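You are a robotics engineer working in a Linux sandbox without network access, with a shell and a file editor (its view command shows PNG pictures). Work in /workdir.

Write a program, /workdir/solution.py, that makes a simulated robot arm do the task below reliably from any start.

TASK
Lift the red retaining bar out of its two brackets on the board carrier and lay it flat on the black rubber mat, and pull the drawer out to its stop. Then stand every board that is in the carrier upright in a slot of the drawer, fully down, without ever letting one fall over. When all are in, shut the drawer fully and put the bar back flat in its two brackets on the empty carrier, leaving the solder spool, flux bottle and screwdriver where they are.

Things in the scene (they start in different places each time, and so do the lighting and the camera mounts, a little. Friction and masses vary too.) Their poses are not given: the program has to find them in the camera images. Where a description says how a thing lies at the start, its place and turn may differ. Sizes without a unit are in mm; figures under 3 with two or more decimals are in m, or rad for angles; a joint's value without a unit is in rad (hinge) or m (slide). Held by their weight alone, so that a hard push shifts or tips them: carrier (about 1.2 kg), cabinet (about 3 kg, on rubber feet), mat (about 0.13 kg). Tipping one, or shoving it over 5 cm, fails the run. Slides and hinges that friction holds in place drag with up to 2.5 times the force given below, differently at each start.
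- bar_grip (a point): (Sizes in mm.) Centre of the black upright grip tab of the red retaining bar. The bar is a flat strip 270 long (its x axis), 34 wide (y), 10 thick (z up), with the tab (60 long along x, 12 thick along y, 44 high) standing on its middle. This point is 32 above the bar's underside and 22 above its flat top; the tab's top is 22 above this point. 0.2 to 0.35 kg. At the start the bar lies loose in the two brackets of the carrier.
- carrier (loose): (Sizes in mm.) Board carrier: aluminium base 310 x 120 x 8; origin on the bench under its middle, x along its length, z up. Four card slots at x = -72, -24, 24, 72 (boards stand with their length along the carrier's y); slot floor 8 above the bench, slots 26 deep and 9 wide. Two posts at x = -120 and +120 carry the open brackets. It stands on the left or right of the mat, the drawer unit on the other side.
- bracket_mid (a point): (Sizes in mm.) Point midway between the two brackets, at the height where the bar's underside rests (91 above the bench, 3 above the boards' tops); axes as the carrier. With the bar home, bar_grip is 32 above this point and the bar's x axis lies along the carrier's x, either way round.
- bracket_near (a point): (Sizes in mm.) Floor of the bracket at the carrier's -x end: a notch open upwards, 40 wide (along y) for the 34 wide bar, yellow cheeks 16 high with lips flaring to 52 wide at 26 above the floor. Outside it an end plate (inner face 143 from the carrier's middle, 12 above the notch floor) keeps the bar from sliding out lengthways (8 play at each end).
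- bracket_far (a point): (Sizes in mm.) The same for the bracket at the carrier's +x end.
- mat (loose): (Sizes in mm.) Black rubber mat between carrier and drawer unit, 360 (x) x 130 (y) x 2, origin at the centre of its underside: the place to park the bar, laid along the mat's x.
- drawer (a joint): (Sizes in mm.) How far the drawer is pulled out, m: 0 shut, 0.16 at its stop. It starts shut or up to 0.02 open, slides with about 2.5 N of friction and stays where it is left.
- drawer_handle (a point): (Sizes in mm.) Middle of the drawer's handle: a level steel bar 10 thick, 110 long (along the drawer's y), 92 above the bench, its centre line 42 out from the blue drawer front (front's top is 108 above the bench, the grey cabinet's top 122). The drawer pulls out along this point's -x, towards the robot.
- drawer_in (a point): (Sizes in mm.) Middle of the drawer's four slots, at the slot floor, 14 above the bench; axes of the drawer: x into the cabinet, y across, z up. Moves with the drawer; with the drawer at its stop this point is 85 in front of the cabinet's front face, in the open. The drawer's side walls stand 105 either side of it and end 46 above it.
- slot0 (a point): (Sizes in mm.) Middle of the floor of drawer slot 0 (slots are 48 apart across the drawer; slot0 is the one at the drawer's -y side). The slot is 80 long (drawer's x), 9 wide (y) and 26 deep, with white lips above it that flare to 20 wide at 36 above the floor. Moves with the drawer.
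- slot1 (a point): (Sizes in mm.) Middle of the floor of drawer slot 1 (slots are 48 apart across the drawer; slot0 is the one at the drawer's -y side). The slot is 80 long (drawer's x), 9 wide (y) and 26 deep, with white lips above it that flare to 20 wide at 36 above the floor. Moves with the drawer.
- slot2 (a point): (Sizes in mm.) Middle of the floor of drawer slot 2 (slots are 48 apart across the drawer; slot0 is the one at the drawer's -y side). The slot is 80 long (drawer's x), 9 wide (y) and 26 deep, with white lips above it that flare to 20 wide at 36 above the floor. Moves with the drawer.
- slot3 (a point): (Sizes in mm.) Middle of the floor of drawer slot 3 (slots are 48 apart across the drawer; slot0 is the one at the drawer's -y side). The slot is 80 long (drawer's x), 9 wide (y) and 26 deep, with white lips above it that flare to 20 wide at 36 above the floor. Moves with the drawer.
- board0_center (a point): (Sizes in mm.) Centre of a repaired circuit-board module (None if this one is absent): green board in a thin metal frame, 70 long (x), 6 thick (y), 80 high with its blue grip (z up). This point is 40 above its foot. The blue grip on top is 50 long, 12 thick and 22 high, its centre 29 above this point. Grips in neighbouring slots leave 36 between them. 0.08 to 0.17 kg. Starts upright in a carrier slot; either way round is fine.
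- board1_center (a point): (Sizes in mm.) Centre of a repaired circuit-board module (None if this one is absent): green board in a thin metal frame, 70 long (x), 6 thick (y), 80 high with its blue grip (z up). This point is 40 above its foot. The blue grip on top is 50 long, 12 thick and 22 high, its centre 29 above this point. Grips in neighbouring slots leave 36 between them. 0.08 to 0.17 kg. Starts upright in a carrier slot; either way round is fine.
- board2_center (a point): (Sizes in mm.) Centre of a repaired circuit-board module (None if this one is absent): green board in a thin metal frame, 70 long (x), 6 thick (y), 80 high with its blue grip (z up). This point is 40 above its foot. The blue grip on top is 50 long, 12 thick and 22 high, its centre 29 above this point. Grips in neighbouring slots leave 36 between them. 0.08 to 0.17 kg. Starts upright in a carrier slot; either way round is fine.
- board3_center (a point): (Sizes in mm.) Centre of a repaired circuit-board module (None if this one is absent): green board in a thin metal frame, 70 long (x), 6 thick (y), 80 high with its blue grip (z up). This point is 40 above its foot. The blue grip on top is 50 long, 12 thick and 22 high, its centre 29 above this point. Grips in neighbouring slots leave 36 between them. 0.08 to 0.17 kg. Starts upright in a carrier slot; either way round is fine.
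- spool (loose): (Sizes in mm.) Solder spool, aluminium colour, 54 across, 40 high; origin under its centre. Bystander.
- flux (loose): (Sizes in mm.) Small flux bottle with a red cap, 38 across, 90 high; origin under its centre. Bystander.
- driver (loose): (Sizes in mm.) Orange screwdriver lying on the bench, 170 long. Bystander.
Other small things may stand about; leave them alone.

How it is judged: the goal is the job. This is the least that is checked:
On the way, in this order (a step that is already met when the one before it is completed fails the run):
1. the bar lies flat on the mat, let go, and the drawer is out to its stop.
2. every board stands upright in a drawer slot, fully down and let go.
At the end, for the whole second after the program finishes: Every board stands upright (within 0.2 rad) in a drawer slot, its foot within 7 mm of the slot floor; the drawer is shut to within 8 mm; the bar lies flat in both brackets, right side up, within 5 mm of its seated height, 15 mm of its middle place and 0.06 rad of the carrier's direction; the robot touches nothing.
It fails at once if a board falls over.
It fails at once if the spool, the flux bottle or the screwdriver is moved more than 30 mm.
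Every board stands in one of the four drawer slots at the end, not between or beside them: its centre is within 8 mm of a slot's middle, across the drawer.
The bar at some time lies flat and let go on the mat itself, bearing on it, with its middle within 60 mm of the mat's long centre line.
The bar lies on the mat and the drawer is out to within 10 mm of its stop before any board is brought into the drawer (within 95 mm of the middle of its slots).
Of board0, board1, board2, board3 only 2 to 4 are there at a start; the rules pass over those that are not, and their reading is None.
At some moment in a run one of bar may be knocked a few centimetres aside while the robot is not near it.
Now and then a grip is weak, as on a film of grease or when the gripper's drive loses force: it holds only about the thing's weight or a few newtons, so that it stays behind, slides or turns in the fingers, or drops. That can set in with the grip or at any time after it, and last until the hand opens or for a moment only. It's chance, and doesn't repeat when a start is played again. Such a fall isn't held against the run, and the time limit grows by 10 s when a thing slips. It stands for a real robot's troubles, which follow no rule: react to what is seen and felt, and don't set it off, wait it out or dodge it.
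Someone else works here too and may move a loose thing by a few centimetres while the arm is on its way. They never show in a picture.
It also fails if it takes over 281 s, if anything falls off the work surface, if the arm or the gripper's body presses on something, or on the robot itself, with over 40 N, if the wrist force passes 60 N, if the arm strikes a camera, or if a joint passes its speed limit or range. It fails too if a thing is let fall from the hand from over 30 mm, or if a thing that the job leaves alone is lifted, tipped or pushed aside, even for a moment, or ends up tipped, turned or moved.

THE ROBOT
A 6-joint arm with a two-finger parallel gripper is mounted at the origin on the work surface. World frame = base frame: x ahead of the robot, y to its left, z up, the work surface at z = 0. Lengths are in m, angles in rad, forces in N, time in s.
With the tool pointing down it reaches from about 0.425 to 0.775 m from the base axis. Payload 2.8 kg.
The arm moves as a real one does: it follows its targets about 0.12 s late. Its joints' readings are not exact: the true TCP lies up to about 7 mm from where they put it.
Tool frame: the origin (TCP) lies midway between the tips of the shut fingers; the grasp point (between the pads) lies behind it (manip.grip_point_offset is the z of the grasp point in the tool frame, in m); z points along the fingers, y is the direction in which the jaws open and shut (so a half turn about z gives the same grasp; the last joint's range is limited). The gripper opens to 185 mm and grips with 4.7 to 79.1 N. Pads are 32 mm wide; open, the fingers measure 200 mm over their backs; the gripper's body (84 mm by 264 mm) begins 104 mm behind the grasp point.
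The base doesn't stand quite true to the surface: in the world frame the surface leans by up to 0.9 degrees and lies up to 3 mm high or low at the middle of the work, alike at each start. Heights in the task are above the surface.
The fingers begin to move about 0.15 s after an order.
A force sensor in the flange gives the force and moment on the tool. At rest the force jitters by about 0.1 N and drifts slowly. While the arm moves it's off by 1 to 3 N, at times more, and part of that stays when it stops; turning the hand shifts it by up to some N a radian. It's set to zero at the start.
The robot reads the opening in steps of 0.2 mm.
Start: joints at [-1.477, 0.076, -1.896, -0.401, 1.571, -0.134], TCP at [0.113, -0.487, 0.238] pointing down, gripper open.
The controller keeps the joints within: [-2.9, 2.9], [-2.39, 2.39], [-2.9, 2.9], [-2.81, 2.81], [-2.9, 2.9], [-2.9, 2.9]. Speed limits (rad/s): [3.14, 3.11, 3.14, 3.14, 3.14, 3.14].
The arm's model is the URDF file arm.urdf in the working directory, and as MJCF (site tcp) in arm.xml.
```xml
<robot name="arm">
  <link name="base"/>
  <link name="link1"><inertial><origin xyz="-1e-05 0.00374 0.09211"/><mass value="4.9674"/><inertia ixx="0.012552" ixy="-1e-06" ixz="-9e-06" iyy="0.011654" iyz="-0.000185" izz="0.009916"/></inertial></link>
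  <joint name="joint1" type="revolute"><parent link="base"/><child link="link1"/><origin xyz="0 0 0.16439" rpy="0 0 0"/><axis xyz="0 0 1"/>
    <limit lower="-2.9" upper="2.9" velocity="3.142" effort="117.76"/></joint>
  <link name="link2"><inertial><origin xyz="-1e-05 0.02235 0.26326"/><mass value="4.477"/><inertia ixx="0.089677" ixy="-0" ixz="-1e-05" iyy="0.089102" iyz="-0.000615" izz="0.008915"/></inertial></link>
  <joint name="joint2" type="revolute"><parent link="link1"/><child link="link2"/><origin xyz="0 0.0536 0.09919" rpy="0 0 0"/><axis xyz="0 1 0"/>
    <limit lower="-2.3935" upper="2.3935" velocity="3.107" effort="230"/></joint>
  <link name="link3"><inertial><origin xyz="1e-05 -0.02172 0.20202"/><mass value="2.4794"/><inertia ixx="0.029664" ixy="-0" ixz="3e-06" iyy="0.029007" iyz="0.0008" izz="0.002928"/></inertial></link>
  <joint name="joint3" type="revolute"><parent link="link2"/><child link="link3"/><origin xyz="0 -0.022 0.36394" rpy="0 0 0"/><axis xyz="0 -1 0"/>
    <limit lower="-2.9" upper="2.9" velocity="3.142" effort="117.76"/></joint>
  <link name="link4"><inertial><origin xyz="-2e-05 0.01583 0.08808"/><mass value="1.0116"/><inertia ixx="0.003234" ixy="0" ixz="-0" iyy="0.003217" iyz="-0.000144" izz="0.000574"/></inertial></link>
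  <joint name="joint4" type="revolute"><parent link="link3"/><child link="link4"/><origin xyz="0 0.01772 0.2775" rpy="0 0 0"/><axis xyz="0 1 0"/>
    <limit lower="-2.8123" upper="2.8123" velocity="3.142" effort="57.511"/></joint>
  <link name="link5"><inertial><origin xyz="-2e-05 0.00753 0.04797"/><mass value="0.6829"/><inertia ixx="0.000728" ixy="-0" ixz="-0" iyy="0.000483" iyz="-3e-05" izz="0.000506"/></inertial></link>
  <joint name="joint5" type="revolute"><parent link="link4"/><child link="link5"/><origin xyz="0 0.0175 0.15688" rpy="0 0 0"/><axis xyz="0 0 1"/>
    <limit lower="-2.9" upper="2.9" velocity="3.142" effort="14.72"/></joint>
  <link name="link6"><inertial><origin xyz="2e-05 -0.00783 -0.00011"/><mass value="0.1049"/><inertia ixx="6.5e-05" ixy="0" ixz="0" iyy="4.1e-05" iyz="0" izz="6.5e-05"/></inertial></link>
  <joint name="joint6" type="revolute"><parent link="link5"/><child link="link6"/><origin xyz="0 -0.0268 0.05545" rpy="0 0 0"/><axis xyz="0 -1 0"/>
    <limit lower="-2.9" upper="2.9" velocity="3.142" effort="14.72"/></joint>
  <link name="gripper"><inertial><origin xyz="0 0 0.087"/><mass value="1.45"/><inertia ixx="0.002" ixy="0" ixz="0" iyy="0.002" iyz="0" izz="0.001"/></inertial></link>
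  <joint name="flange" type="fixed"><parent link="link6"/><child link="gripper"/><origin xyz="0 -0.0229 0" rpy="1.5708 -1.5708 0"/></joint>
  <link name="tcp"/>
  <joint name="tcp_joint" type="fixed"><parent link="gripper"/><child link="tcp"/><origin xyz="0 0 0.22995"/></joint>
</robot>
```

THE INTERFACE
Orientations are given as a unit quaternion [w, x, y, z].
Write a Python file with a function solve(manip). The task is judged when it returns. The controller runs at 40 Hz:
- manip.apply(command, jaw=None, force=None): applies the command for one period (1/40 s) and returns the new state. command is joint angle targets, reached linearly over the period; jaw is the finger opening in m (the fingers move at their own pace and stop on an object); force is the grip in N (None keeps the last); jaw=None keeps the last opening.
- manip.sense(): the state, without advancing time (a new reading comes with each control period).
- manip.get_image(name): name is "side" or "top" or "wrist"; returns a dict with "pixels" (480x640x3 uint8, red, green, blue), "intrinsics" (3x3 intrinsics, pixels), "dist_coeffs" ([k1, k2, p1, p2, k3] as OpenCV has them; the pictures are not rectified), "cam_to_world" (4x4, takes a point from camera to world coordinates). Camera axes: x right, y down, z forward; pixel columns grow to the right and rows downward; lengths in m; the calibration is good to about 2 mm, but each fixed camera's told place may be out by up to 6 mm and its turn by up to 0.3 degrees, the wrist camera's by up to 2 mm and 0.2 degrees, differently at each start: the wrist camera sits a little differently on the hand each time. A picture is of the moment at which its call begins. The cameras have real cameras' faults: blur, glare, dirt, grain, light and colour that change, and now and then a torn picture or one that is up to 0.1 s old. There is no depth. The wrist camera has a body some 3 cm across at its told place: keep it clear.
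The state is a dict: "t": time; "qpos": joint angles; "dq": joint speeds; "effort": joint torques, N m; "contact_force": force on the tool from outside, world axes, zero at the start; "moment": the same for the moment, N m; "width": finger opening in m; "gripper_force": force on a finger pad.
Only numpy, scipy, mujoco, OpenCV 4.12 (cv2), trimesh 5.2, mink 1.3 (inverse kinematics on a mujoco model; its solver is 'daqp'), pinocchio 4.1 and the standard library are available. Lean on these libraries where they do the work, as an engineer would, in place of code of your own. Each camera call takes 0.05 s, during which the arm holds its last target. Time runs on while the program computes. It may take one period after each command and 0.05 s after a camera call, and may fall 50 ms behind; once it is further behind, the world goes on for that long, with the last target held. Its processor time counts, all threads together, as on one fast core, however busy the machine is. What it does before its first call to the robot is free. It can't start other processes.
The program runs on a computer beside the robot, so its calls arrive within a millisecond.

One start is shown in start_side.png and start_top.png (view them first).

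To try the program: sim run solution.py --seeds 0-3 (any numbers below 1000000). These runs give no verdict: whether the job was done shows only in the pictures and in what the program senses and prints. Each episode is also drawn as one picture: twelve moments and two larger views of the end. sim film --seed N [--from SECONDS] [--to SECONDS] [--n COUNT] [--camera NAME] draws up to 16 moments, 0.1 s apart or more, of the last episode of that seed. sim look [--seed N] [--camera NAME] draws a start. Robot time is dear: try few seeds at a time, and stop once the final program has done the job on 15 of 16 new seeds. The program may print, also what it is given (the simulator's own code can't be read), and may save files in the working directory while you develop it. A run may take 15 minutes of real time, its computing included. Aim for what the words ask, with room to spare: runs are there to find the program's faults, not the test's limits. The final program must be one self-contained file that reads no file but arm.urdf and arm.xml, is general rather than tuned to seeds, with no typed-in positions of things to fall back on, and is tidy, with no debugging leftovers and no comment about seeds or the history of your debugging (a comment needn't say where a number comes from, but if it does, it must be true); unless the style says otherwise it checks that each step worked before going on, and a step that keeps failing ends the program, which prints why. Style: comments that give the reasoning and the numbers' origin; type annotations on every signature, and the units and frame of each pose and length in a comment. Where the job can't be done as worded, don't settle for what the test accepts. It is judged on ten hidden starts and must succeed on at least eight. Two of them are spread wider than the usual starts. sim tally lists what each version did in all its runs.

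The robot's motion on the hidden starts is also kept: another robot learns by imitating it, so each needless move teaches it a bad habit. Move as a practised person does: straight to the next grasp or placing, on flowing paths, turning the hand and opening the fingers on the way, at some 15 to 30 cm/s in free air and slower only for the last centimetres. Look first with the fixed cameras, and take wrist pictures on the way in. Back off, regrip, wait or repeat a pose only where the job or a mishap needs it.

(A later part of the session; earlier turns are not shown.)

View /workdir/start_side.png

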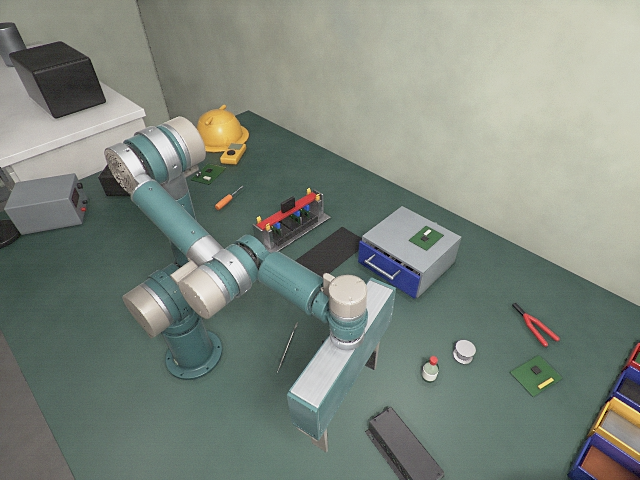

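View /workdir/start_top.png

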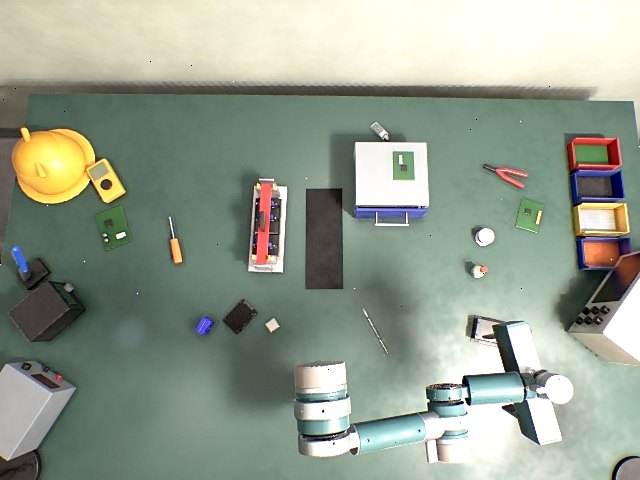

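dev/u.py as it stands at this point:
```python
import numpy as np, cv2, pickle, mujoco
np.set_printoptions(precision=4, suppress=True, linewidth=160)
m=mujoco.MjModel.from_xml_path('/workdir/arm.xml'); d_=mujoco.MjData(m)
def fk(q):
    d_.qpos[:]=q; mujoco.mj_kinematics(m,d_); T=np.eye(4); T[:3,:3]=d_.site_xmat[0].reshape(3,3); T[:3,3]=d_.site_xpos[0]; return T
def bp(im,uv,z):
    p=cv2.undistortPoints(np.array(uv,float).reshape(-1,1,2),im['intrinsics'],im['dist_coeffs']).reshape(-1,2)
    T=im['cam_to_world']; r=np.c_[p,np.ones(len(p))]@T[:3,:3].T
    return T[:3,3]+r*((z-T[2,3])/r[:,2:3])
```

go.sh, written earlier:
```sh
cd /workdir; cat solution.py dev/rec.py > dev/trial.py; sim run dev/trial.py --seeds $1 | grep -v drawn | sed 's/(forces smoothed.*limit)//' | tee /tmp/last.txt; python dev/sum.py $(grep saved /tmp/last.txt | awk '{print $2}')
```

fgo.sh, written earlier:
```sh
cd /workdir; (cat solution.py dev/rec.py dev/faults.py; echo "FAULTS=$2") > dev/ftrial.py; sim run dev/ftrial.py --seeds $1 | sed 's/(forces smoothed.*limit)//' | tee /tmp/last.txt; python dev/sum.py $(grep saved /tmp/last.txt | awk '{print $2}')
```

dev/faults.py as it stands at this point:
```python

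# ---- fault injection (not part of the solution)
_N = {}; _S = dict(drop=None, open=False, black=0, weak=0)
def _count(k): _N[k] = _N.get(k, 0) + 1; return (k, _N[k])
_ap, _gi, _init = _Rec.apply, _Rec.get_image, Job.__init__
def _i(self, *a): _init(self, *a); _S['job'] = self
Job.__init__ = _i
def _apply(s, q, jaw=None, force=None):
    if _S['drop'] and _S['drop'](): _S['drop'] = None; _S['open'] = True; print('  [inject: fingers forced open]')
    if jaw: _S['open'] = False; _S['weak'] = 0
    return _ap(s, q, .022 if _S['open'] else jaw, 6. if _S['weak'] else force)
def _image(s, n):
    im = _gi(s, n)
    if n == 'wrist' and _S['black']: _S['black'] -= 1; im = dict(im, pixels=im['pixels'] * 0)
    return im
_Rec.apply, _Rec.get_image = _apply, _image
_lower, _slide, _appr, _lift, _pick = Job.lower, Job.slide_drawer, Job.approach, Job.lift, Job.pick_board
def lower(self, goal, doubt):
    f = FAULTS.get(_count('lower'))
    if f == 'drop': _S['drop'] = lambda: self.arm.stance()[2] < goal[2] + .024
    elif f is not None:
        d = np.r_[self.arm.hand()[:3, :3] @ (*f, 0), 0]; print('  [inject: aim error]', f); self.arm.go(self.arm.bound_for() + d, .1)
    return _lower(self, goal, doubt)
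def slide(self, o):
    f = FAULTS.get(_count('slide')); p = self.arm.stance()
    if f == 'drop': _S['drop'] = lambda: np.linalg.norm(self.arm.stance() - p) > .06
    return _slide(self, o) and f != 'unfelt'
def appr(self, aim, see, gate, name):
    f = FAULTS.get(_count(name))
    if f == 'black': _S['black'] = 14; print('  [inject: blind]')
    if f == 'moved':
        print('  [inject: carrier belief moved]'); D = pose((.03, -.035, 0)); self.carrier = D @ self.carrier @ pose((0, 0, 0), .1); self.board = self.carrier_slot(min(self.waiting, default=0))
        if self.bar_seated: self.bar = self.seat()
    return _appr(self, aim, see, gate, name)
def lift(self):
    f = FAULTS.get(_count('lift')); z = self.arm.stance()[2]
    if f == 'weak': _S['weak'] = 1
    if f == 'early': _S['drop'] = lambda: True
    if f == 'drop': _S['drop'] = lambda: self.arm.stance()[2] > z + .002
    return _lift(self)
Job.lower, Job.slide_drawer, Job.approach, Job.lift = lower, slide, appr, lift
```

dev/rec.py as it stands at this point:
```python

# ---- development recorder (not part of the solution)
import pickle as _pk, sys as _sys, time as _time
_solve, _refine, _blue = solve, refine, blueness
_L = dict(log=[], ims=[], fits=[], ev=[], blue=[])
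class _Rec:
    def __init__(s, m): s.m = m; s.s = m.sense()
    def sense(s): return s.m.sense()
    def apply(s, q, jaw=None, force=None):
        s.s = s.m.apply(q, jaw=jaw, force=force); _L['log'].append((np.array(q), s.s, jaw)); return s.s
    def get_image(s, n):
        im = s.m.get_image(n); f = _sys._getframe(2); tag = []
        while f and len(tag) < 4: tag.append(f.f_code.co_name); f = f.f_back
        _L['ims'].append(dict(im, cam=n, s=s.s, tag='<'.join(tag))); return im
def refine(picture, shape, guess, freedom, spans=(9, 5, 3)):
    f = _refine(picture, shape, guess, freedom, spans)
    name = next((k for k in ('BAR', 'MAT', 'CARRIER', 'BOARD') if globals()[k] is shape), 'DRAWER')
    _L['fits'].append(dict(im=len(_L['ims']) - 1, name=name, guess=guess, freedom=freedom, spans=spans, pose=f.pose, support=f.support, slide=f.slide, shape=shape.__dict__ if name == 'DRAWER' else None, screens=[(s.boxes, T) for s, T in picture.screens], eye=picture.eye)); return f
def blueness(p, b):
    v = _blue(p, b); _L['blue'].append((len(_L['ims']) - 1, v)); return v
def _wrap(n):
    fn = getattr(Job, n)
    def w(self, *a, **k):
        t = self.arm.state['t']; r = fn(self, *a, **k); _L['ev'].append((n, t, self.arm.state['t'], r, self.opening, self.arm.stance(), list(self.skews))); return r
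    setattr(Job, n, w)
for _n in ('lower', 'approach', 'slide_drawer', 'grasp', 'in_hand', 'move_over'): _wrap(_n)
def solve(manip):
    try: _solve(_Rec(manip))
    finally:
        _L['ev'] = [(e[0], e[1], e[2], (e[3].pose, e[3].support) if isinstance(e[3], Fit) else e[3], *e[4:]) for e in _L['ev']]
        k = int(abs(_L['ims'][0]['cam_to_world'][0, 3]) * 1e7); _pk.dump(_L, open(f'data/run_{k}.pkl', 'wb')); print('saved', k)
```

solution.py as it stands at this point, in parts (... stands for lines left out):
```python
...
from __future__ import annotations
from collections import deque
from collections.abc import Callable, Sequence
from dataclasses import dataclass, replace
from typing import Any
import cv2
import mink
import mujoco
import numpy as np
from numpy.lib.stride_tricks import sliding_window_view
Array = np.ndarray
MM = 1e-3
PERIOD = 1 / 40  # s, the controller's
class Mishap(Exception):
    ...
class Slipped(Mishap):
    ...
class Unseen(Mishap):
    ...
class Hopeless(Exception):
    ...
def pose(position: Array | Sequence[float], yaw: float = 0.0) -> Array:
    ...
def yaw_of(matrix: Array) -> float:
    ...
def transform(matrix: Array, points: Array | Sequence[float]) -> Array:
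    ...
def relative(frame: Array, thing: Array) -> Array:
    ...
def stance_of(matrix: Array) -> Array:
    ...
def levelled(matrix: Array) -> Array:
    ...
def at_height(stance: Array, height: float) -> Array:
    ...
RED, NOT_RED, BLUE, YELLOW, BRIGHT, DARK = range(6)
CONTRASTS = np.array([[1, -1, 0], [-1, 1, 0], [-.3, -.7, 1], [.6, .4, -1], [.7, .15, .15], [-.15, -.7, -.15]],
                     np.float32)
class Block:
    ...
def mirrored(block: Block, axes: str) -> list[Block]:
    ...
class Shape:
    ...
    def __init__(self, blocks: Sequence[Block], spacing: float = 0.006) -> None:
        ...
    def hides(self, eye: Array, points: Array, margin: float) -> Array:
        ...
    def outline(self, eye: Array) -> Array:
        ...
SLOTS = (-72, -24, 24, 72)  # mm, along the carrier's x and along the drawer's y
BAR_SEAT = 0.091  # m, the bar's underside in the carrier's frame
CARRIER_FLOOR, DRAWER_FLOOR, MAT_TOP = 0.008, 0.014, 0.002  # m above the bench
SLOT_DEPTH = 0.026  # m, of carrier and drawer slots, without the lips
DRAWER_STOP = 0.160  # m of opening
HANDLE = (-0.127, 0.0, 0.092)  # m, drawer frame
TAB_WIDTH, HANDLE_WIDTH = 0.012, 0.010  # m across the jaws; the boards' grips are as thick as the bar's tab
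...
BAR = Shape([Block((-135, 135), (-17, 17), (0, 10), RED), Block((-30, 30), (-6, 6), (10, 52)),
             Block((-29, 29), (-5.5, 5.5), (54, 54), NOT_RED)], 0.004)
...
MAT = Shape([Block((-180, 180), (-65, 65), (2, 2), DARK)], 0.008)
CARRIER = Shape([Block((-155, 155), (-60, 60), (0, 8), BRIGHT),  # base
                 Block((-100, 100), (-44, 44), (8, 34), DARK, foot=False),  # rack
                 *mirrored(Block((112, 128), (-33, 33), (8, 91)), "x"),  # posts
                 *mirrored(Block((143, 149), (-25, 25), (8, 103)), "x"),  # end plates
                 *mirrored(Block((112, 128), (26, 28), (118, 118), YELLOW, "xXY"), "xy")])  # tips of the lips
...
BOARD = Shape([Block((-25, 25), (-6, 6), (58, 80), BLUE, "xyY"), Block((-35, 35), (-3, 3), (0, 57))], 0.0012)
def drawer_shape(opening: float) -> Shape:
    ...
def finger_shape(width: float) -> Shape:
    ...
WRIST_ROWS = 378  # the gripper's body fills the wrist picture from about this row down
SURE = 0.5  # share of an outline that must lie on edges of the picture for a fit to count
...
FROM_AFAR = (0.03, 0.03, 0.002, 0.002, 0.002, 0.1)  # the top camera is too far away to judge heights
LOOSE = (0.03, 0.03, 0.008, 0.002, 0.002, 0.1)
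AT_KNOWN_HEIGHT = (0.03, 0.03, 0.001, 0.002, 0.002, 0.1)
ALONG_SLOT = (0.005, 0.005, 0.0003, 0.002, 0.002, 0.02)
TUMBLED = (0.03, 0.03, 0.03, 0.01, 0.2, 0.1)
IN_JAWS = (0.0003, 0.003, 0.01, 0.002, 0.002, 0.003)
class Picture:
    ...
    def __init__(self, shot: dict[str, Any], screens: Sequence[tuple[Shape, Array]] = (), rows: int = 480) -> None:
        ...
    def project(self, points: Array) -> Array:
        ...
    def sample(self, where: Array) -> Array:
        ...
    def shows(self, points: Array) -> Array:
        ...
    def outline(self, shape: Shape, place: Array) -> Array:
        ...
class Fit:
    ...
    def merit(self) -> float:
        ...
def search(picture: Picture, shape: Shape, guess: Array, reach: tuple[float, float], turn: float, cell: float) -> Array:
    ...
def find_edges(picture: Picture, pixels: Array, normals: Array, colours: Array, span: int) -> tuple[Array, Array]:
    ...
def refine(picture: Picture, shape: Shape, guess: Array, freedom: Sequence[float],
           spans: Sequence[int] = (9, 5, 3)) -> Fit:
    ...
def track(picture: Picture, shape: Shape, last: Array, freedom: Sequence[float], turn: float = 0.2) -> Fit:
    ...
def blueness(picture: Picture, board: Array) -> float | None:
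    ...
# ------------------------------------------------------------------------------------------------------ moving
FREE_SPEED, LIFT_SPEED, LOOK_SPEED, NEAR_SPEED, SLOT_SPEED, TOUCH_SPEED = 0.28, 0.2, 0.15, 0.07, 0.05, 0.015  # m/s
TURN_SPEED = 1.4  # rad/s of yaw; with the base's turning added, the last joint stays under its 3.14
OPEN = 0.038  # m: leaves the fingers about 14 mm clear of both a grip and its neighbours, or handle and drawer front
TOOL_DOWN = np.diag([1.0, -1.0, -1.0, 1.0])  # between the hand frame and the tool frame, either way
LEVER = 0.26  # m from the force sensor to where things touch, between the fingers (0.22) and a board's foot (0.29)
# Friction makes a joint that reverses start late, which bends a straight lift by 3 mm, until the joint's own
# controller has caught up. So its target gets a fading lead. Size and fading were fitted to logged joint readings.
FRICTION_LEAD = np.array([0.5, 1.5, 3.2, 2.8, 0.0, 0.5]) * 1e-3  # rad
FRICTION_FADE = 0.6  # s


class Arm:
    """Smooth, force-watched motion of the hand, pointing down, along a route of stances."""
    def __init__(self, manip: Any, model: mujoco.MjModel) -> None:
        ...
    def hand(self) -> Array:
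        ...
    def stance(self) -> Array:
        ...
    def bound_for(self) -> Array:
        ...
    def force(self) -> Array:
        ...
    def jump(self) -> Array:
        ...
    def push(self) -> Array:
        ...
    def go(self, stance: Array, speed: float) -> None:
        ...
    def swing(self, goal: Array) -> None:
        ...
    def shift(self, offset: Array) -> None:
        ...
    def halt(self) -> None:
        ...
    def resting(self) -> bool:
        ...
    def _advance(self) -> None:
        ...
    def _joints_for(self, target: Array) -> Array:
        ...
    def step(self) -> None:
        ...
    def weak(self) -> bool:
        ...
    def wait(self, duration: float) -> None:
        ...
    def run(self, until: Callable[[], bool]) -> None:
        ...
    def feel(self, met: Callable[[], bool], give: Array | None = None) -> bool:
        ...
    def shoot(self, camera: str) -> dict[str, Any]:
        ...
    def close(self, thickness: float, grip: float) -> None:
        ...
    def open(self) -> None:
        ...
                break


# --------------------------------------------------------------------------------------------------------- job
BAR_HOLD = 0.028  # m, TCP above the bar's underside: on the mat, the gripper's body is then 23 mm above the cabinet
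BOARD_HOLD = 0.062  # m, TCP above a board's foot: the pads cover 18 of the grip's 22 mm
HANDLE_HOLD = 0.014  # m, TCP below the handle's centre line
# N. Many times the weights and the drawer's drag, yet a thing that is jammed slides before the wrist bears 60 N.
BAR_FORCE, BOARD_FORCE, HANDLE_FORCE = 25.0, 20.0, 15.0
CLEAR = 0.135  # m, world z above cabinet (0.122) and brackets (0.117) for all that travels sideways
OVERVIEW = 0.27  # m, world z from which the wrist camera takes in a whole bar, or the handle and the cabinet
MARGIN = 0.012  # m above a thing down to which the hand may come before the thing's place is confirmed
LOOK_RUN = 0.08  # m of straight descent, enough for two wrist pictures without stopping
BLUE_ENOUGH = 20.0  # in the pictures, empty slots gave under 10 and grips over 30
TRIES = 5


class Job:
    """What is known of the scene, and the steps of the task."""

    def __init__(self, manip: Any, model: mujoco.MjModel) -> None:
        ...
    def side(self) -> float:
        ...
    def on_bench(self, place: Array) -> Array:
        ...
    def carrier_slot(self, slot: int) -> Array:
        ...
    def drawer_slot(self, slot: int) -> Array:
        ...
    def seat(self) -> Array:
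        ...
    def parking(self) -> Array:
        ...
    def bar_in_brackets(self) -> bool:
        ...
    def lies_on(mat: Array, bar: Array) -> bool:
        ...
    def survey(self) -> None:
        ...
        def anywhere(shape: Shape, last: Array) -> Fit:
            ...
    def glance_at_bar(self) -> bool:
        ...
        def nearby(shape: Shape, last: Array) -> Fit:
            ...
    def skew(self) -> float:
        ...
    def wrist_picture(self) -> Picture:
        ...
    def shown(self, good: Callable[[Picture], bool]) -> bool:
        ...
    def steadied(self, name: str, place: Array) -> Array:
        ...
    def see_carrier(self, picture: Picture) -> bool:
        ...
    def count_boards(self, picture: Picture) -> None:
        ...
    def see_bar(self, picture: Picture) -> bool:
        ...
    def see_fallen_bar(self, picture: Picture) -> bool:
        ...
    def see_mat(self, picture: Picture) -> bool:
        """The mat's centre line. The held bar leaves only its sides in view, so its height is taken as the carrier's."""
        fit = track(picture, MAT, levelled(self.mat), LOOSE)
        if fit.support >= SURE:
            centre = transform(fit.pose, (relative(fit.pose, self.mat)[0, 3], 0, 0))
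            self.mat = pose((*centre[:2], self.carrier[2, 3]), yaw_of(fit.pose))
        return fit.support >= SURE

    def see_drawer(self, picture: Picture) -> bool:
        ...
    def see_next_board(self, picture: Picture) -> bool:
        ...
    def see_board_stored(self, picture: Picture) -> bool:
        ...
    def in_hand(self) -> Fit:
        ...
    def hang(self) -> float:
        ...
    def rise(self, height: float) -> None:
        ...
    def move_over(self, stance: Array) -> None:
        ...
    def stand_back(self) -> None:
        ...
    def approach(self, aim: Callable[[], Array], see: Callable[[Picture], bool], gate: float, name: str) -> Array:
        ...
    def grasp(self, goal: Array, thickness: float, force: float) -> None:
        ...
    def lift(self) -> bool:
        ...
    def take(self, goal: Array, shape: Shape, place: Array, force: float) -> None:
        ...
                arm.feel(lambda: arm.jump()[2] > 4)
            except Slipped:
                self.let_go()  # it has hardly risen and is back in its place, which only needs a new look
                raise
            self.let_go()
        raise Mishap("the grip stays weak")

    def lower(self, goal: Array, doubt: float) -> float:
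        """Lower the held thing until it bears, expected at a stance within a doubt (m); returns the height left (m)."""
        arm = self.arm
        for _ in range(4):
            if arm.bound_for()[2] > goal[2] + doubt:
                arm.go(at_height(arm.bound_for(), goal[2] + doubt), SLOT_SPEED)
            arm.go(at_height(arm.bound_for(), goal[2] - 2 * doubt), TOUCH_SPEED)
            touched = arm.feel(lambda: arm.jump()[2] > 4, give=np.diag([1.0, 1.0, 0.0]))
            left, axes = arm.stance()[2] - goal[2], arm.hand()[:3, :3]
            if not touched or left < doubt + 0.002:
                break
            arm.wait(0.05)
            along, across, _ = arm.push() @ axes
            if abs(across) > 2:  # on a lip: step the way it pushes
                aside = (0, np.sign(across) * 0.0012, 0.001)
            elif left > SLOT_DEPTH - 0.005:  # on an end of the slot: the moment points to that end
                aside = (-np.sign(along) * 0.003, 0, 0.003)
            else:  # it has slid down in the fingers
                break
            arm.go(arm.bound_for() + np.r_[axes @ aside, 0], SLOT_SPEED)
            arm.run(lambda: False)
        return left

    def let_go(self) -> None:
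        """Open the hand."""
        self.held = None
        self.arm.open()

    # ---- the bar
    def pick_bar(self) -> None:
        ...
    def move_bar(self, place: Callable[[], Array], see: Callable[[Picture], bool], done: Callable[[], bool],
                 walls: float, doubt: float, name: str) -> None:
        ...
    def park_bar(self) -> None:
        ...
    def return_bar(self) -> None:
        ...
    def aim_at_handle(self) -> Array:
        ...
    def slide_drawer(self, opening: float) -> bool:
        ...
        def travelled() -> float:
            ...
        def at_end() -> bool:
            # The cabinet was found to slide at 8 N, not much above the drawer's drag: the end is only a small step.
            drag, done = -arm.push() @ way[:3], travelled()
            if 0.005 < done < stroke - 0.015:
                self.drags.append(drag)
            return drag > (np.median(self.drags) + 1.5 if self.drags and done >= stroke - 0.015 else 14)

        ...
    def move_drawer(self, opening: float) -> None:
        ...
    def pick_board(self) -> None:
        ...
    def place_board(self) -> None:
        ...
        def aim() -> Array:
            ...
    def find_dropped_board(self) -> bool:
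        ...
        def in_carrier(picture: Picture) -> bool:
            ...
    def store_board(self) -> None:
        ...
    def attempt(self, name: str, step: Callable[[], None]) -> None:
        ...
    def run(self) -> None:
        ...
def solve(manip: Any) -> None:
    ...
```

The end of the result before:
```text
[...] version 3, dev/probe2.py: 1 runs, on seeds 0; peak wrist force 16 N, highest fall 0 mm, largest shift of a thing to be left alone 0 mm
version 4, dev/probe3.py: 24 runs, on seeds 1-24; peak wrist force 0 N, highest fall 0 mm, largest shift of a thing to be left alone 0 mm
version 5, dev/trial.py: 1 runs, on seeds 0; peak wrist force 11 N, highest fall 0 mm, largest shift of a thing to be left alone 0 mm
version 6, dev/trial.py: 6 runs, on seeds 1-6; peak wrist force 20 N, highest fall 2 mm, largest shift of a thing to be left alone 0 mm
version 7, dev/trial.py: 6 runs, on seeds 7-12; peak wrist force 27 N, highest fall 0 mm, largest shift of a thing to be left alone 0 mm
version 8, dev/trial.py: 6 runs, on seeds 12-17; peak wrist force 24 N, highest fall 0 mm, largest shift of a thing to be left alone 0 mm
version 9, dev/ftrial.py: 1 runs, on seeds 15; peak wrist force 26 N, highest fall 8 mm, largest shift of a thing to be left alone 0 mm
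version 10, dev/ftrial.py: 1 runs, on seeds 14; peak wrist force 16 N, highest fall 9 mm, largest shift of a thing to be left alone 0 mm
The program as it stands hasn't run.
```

```bash
cd /workdir && cp solution.py dev/sol_before_nudge.py && python - <<'E'
import re
s=open('solution.py').read()
a=s.index('    def lower(self'); b=s.index('    def let_go(self')
s=s[:a]+'''    def lower(self, goal: Array, doubt: float) -> float:
        """Lower the held thing until it bears, expected at a stance within a doubt (m); returns the height left (m)."""
        arm, aim = self.arm, goal.copy()
        for _ in range(3):
            if arm.bound_for()[2] > goal[2] + doubt:
                arm.go(at_height(aim, goal[2] + doubt), SLOT_SPEED)
            arm.go(at_height(aim, goal[2] - 2 * doubt), TOUCH_SPEED)
            touched = arm.feel(lambda: arm.jump()[2] > 4, give=np.diag([1.0, 1.0, 0.0]))
            left, axes = arm.stance()[2] - goal[2], arm.hand()[:3, :3]
            if not touched or left < doubt + 0.002:
                break
            arm.wait(0.25)  # the arm recoils from the stop, so the force is averaged over the last 0.2 s
            along, across, _ = (np.mean(list(arm.forces)[-8:], axis=0) - arm.tare) @ axes
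            if abs(across) > 2:  # on a lip: step the way it pushes
                aim[:3] += axes @ (0, np.sign(across) * 0.0025, 0)
            elif left > SLOT_DEPTH - 0.005:  # on an end of the slot: the moment points to that end
                aim[:3] += axes @ (-np.sign(along) * 0.004, 0, 0)
            else:  # it has slid down in the fingers
                break
            arm.go(at_height(aim, goal[2] + left + 0.005), SLOT_SPEED)
            arm.run(lambda: False)
        return left

'''+s[b:]
s=s.replace("Size and fading were fitted to logged joint readings.","Size and fading are estimates from joint readings.")
s=s.replace("empty slots gave under 10 and grips over 30","empty slots gave under 15 and grips over 30")
s=s.replace("# N. Many times the weights and the drawer's drag, yet a thing that is jammed slides before the wrist bears 60 N.","# N. Several times the weights and the drawer's drag; with pad friction up to 1, a jammed thing slides below 60 N.")
s=s.replace("# The cabinet was found to slide at 8 N, not much above the drawer's drag: the end is only a small step.","# The cabinet slides at about 8 N (measured), little above the drawer's drag: the end is only a small step.")
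open('solution.py','w').write(s)
f=open('dev/faults.py').read()
f=f.replace("self.arm.go(self.arm.bound_for() + d, .1)","self.arm.go(self.arm.bound_for() + d, .1); goal = goal + d")
open('dev/faults.py','w').write(f)
r=open('dev/rec.py').read()
r=r.replace("_L['ims'].append(dict(im, cam=n,","_L['ims'].append(dict(im, pixels=im['pixels'] if len(_L['ims']) < 60 else im['pixels'][:2, :2], cam=n,")
open('dev/rec.py','w').write(r)
E
awk 'length>120{print FILENAME": "FNR}' solution.py; cat dev/sum.py; grep -n "def push" -A3 solution.py; grep -n "push()" solution.py
```

```text
solution.py: 764
exec(open('/workdir/dev/an.py').read().split("if __name__")[0])
for key in sys.argv[1:]:
    L=load(key); log=L['log']; t=np.array([l[1]['t'] for l in log])
    F=np.array([[-l[1]['moment'][1]/.26,l[1]['moment'][0]/.26,l[1]['contact_force'][2]] for l in log]); P=np.array([fk(l[1]['qpos'])[:3,3] for l in log])*1e3
    o=[]; last=None
    for n,t0,t1,r,op,stn,sk in L['ev']:
        if n=='approach': last=r
        if n=='lower':
            k=(t>t0+.3)&(t<=t1+.2); f=F[k]-F[k][:4].mean(0); z=P[k,2]-last[2]*1e3; m=(z<38)&(z>r*1e3+1.5)
            e=(P[k,:2]-last[:2]*1e3)[m] if m.any() else np.zeros((1,2))
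            o.append('L%.1f lat%.1f e%.1f fz%.0f'%(r*1e3,np.linalg.norm(f[m,:2],axis=1).max() if m.any() else -1,np.linalg.norm(e,axis=1).max(),f[:,2].max()))
    print(key,' | '.join(o),'skew %.1f'%(np.median(sk or [0])*1e3))
    best={}
    for f in L['fits']: best[f['im'],f['name']]=max(best.get((f['im'],f['name']),0),f['support'])
    bl=np.array([v for _,v in L['blue'] if v is not None])
    print('    minsup',{n:round(min(v for (i,m),v in best.items() if m==n),2) for n in sorted({m for _,m in best})},'blue',bl[bl<20].max().round() if (bl<20).any() else None,bl[bl>=20].min().round(),'looks',[sum(a<i['s']['t']<=b for i in L['ims']) for n,a,b,*_ in L['ev'] if n=='approach'])
439:    def push(self) -> Array:
440-        """Change of force (N, world) since the last move by feel began."""
441-        return self.forces[-1] - self.tare
442-
542:                push = give @ self.push()
1007:            drag, done = -arm.push() @ way[:3], travelled()
```

```bash
cd /workdir && sed -n 764p solution.py && python - <<'E'
s=open('solution.py').read()
s=s.replace('"""The mat\'s centre line. The held bar leaves only its sides in view, so its height is taken as the carrier\'s."""','"""The mat\'s centre line. The held bar leaves only its sides in view, so it gets the carrier\'s height."""')
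open('solution.py','w').write(s)
f=open('dev/faults.py').read()
f=f.replace("f = FAULTS.get(_count('lower'))","f = FAULTS.get(_count('lower')) or (self.held[0] is BAR and self.stored and FAULTS.get(_count('seat'))) or None")
open('dev/faults.py','w').write(f)
E
awk 'length>120{print FILENAME": "FNR}' solution.py; bash dev/fgo.sh 14 "{('lower',2):(0,.005),('lower',3):(.008,0),('seat',1):'drop'}"
```

```text
        """The mat's centre line. The held bar leaves only its sides in view, so its height is taken as the carrier's."""
seed 14: ran (69.89 s, 0.27 s of it while the program computed)
  peaks : {'wrist_N': 14.38, 'joint_speed': 0.58}; upsets: ['bar knocked at 21.6 s']
  printed:
      [inject: aim error] (0, 0.005)
      [inject: aim error] (0.008, 0)
      [inject: fingers forced open]
    At 67.0 s, trying to put the bar back: the grip was lost.
    Done: 4 boards stored, drawer shut, bar back in its brackets.
    saved 2500485
seed 14 drawn, picture: /workdir/pics/film_49_14.png
1 run
2500485 L-2.6 lat0.2 e2.4 fz14 | L1.6 lat8.8 e5.0 fz8 | L1.0 lat5.6 e9.1 fz19 | L0.7 lat0.3 e1.9 fz7 | L-0.3 lat0.1 e1.7 fz6 skew -0.2
    minsup {'BAR': 0.9, 'BOARD': 0.8, 'CARRIER': 0.76, 'DRAWER': 0.66, 'MAT': 0.82} blue 8.0 39.0 looks [2, 2, 2, 2, 3, 2, 2, 2, 2, 2, 2, 2, 2, 2]
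```

View /workdir/pics/film_49_14.png

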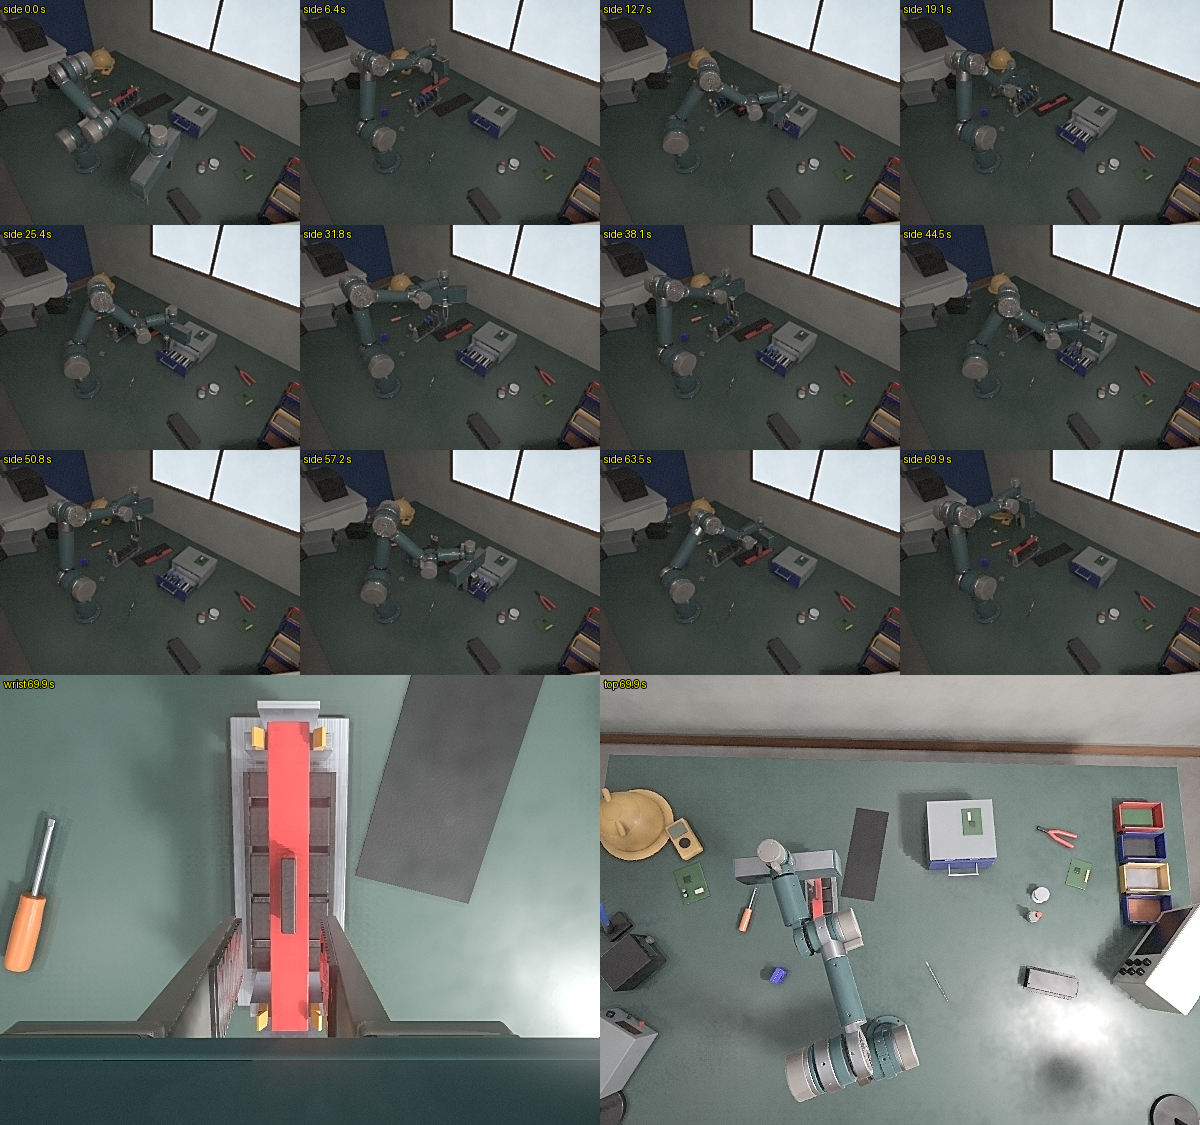

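```bash
cd /workdir && python - <<'E'
import ast,re
src=open('solution.py').read(); t=ast.parse(src)
for n in ast.walk(t):
    if isinstance(n,ast.FunctionDef):
        if n.returns is None: print('no return ann',n.name)
        for a in n.args.args:
            if a.annotation is None and a.arg!='self': print('no ann',n.name,a.arg)
        if not ast.get_docstring(n): print('no doc',n.name,n.lineno)
names=set()
for n in ast.walk(t):
    if isinstance(n,(ast.FunctionDef,ast.ClassDef)): names.add(n.name)
    if isinstance(n,ast.Name) and isinstance(n.ctx,ast.Store): names.add(n.id)
    if isinstance(n,ast.Attribute) and isinstance(n.ctx,ast.Store): names.add(n.attr)
    if isinstance(n,ast.alias): names.add(n.asname or n.name)
for k in sorted(names):
    if len(re.findall(r'\b'+re.escape(k)+r'\b',src))<2: print('unused',k)
print([l for l in src.splitlines() if re.search(r'seed|debug|TODO|open\(.*[\'"]',l,re.I)])
print(len(src.splitlines()))
E
grep -n "grip_point" -r solution.py dev/probe*.py | head; python -m pyflakes solution.py 2>&1 | head -3
```

```text
no doc __init__ 120
no doc __init__ 219
no doc __init__ 399
no doc __init__ 596
no doc anywhere 657
no doc nearby 680
no doc travelled 1001
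no doc at_end 1005
no doc aim 1044
no doc in_carrier 1058
unused annotations
[]
1127
dev/probe0.py:4:    print([a for a in dir(manip) if not a.startswith('_')], manip.grip_point_offset)
```

```bash
cd /workdir && python - <<'E'
import sys; sys.path.insert(0,'dev')
import numpy as np, mujoco, mink, solution as S, pickle, glob
m=mujoco.MjModel.from_xml_path('arm.xml')
def reach(z,d):
    c=mink.Configuration(m,np.array([0,0.076,-1.896,-0.401,1.571,0])); t=mink.FrameTask('tcp','site',1.,1.); r=0.5
    while .1<r<1:
        t.set_target(mink.SE3.from_matrix(S.pose((r,0,z),0)@S.TOOL_DOWN))
        for _ in range(30): c.integrate_inplace(mink.solve_ik(c,[t],1.,'daqp',damping=1e-3,limits=[mink.ConfigurationLimit(m)]),1.)
        if np.linalg.norm(t.compute_error(c))>.002: break
        r+=d
    return round(r,3), c.q.round(2)
for z in (.03,.078,.135,.2,.24,.28): print(z,reach(z,-.005),reach(z,.005))
from u import fk
for f in sorted(glob.glob('data/run_*.pkl')):
    try: L=pickle.load(open(f,'rb'))
    except Exception: continue
    P=np.array([fk(l[1]['qpos'])[:3,3] for l in L['log'][::4]]); r=np.hypot(P[:,0],P[:,1]); Q=np.array([l[1]['qpos'] for l in L['log']])
    hi=P[:,2]>.2
    print(f[9:16],'rmin %.3f rmax %.3f z@ %.3f rmax(z>.2) %.3f zmax %.3f'%(r.min(),r.max(),P[r.argmax(),2],r[hi].max(),P[:,2].max()),'q3',Q[:,2].min().round(2),Q[:,2].max().round(2),'q6',Q[:,5].min().round(2),Q[:,5].max().round(2))
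E
```

```text
0.03 (0.32, array([-0.21,  0.53, -2.9 , -1.86,  1.57, -0.21])) (0.86, array([-0.08,  1.5 , -0.  ,  0.07,  1.57, -0.08]))
0.078 (0.28, array([-0.24, -0.05, -2.9 , -1.28,  1.57, -0.24])) (0.855, array([-0.08,  1.43, -0.  ,  0.14,  1.57, -0.08]))
0.135 (0.1, array([-0.69, -1.57, -2.57,  0.58,  1.57, -0.69])) (0.845, array([-0.08,  1.34, -0.  ,  0.23,  1.57, -0.08]))
0.2 (0.1, array([-0.69, -1.41, -2.38,  0.61,  1.57, -0.69])) (0.825, array([-0.08,  1.23, -0.  ,  0.34,  1.57, -0.08]))
0.24 (0.1, array([-0.69, -1.32, -2.25,  0.65,  1.57, -0.69])) (0.81, array([-0.08,  1.16, -0.  ,  0.4 ,  1.57, -0.08]))
0.28 (0.1, array([-0.69, -1.24, -2.11,  0.7 ,  1.57, -0.69])) (0.79, array([-0.09,  1.1 , -0.  ,  0.47,  1.57, -0.09]))
2156924 rmin 0.359 rmax 0.641 z@ 0.160 rmax(z>.2) 0.627 zmax 0.282 q3 -2.69 -1.5 q6 -2.27 0.65
2188933 rmin 0.364 rmax 0.629 z@ 0.054 rmax(z>.2) 0.610 zmax 0.272 q3 -2.67 -1.58 q6 -2.3 0.37
2199488 rmin 0.454 rmax 0.672 z@ 0.095 rmax(z>.2) 0.649 zmax 0.275 q3 -2.18 -1.43 q6 -0.52 2.28
2258530 rmin 0.390 rmax 0.642 z@ 0.066 rmax(z>.2) 0.606 zmax 0.283 q3 -2.59 -1.56 q6 -0.67 2.25
2263110 rmin 0.418 rmax 0.700 z@ 0.059 rmax(z>.2) 0.700 zmax 0.284 q3 -2.26 -1.02 q6 -0.28 2.15
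2288482 rmin 0.417 rmax 0.702 z@ 0.049 rmax(z>.2) 0.671 zmax 0.272 q3 -2.5 -1.29 q6 -2.09 0.32
2292584 rmin 0.400 rmax 0.664 z@ 0.162 rmax(z>.2) 0.652 zmax 0.281 q3 -2.61 -1.41 q6 -2.63 0.47
2298027 rmin 0.418 rmax 0.621 z@ 0.124 rmax(z>.2) 0.609 zmax 0.281 q3 -2.26 -1.59 q6 -2.62 0.29
2303217 rmin 0.447 rmax 0.667 z@ 0.133 rmax(z>.2) 0.661 zmax 0.275 q3 -2.29 -1.39 q6 -0.48 1.98
2364031 rmin 0.427 rmax 0.712 z@ 0.099 rmax(z>.2) 0.667 zmax 0.275 q3 -2.25 -1.25 q6 -0.39 2.23
2384824 rmin 0.418 rmax 0.657 z@ 0.146 rmax(z>.2) 0.649 zmax 0.281 q3 -2.32 -1.44 q6 -2.36 0.42
2433513 rmin 0.362 rmax 0.660 z@ 0.152 rmax(z>.2) 0.651 zmax 0.272 q3 -2.67 -1.43 q6 -2.11 0.22
2500485 rmin 0.417 rmax 0.700 z@ 0.113 rmax(z>.2) 0.677 zmax 0.281 q3 -2.22 -1.3 q6 -2.32 0.3
2508469 rmin 0.420 rmax 0.682 z@ 0.104 rmax(z>.2) 0.642 zmax 0.284 q3 -2.26 -1.45 q6 -0.82 2.05
2531794 rmin 0.352 rmax 0.644 z@ 0.105 rmax(z>.2) 0.627 zmax 0.281 q3 -2.7 -1.54 q6 -1.97 0.46
2556982 rmin 0.430 rmax 0.666 z@ 0.109 rmax(z>.2) 0.642 zmax 0.284 q3 -2.28 -1.45 q6 -0.38 2.05
2560144 rmin 0.420 rmax 0.640 z@ 0.136 rmax(z>.2) 0.632 zmax 0.276 q3 -2.3 -1.51 q6 -0.61 2.18
2569072 rmin 0.419 rmax 0.608 z@ 0.076 rmax(z>.2) 0.585 zmax 0.284 q3 -2.41 -1.64 q6 -0.72 1.84
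```

```bash
cd /workdir && md5sum solution.py && sim run solution.py --seeds 100-103 | sed 's/(forces smoothed.*limit)//' | tee dev/final1.txt
```

```text
961fb5fe4688ad8590c6b56006db854f  solution.py
seed 100: ran (45.75 s, 0.17 s of it while the program computed)
  peaks : {'wrist_N': 19.9, 'joint_speed': 0.57}; upsets: ['bar knocked at 19.3 s']
  printed:
    Done: 2 boards stored, drawer shut, bar back in its brackets.
seed 101: ran (46.3 s, 0.12 s of it while the program computed)
  peaks : {'wrist_N': 17.93, 'joint_speed': 0.51}; upsets: ['bar knocked at 32.3 s']
  printed:
    Done: 2 boards stored, drawer shut, bar back in its brackets.
seed 102: ran (64.24 s, 0.12 s of it while the program computed)
  peaks : {'wrist_N': 14.38, 'joint_speed': 0.56}; upsets: ['mat was moved 26 mm at 3.1 s', 'bar knocked at 55.1 s']
  printed:
    At 4.3 s the grip is weak; gripping anew.
    At 43.5 s the grip is weak; gripping anew.
    Done: 4 boards stored, drawer shut, bar back in its brackets.
seed 103: ran (57.66 s, 0.08 s of it while the program computed)
  peaks : {'wrist_N': 16.61, 'joint_speed': 0.58}; upsets: ['mat was moved 18 mm at 6.4 s', 'bar knocked at 35.3 s']
  printed:
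    Done: 3 boards stored, drawer shut, bar back in its brackets.
seed 100 drawn, picture: /workdir/pics/film_53_100.png
seed 101 drawn, picture: /workdir/pics/film_53_101.png
seed 102 drawn, picture: /workdir/pics/film_53_102.png
seed 103 drawn, picture: /workdir/pics/film_53_103.png
4 run
```

View /workdir/pics/film_53_102.png

```bash
cd /workdir && cat dev/weak.py; python - <<'E'
exec(open('/workdir/dev/an.py').read().split("if __name__")[0])
# in-hand height differences and pad force during lifts in all recorded runs
for f in sorted(glob.glob('data/run_*.pkl')):
    try: L=pickle.load(open(f,'rb'))
    except Exception: continue
    ev=L['ev']; o=[]
    for i,e in enumerate(ev):
        if e[0]=='grasp':
            nxt=[x for x in ev[i+1:i+3] if x[0]=='in_hand']
            g=[l[1]['gripper_force'] for l in L['log'] if e[2]<l[1]['t']<e[2]+.6]
            if len(nxt)==2: o.append('%.1f/%.0f'%((nxt[0][3][0][2,3]-nxt[1][3][0][2,3])*1e3,min(g)))
            elif nxt: o.append('-/%.0f'%min(g))
    print(f[9:16],' '.join(o))
E
```

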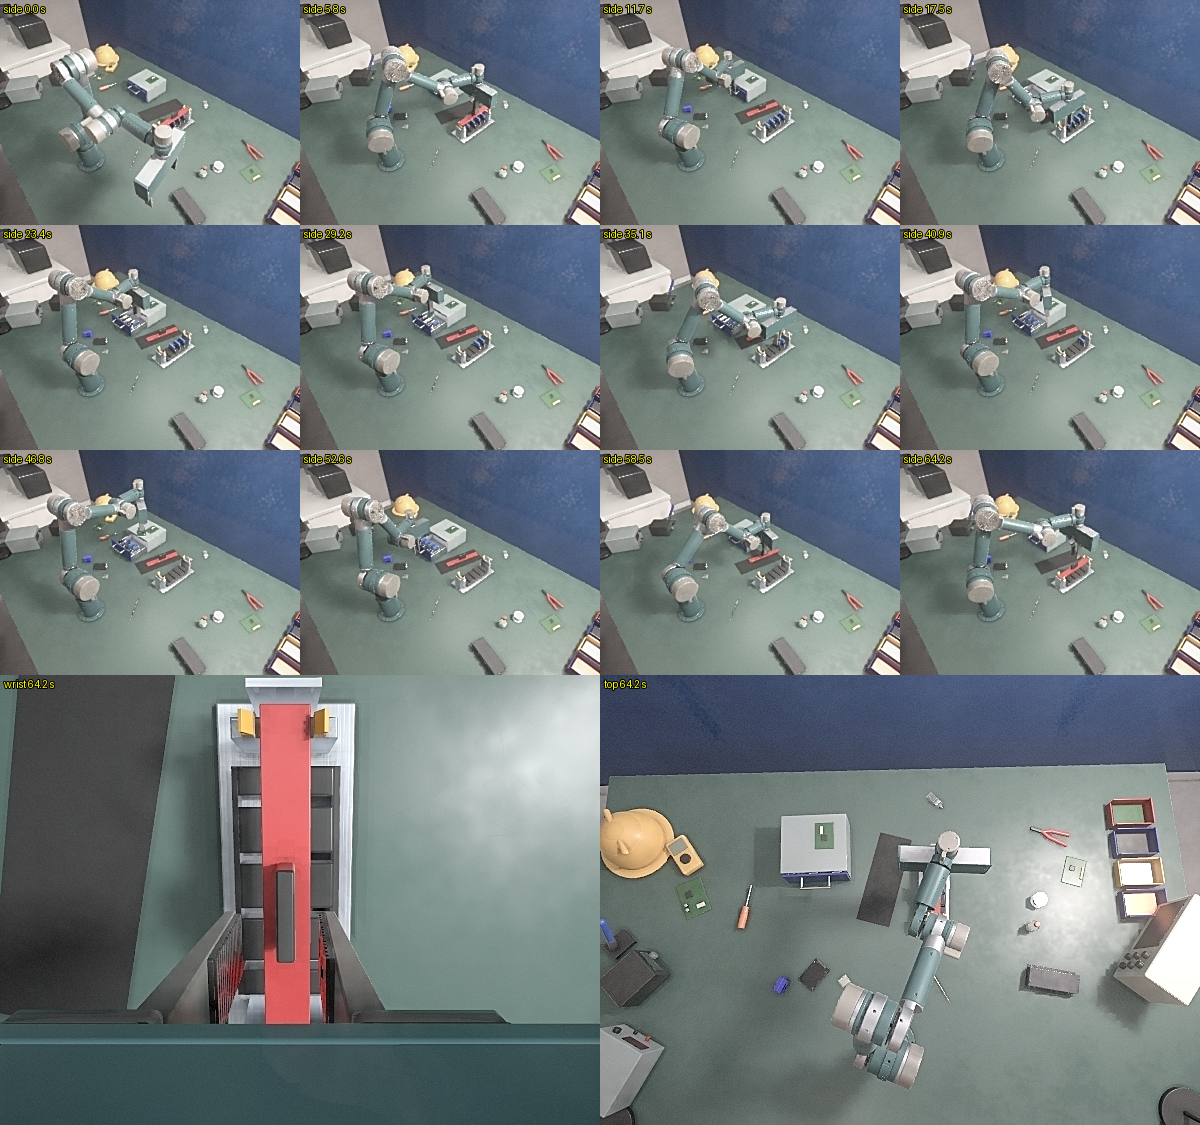

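```text
exec(open('/workdir/dev/an.py').read().split("if __name__")[0])
for key in sys.argv[1:] or [f[18:-4] for f in glob.glob('/workdir/data/run_*.pkl')]:
    L=load(key); log=L['log']; o=[]; run=0; prev=False
    for qc,s,jaw in log:
        h=jaw==0 and .008<s['width']<.0135; run=run+1 if h else 0
        w=run>4 and s['gripper_force']<13
        if w and not prev: o.append('t%.1f(+%.1f) z%.0f f%.1f w%.1f'%(s['t'],run*.025,fk(s['qpos'])[2,3]*1e3,s['gripper_force'],s['width']*1e3))
        prev=w
    if o: print(key,o)
2156924 -0.3/25 -1.4/25 3.9/20 0.1/20 0.1/20 0.1/20 -0.3/25
2188933 
2199488 
2258530 -0.4/25 -0.1/20 0.9/20 -0.5/25
2263110 -0.2/25 0.0/20 0.5/20 8.6/20 0.4/20 0.7/20 0.6/25
2288482 
2292584 -0.4/25 0.2/20 0.1/20 0.2/20 -0.0/20 -1.1/25
2298027 -0.1/25 0.2/20 -0.0/20 -0.1/20 -0.9/25
2303217 
2364031 
2384824 -0.1/25 0.0/20 0.1/20 0.1/20 -0.0/20 3.2/25
2433513 
2500485 -0.3/25 0.3/20 0.1/20 -0.5/20 0.1/20 -0.5/25
2508469 -0.9/25 0.1/20 1.1/20 0.1/20 0.1/20 4.1/25 -1.1/25
2531794 0.3/25 0.1/20 0.1/20 -1.6/25
2556982 -1.3/25 0.1/20 0.1/20 -/8 0.0/20 -2.0/25
2560144 
2569072 -0.1/25 -/9 -0.3/20 0.7/20 -0.5/25
```

```bash
cd /workdir && grep -rhE "^seed [0-9]+: |upsets|grip did not|grip is weak|grip was lost" /tmp/bash_jobs.*/*/stdout | grep -vE "print|raise" | grep -B1 -A2 -iE "slip|weak|did not hold" | sed 's/(forces smoothed.*limit)//' | cut -c1-220 | head -80; python dev/weak.py
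```

```text
2569072 ['t16.9(+0.2) z60 f10.4 w12.1']
2556982 ['t36.1(+0.4) z64 f12.0 w12.1']
2364031 ['t28.3(+0.2) z65 f11.3 w11.9']
2199488 ['t28.3(+0.2) z59 f12.7 w11.9']
```

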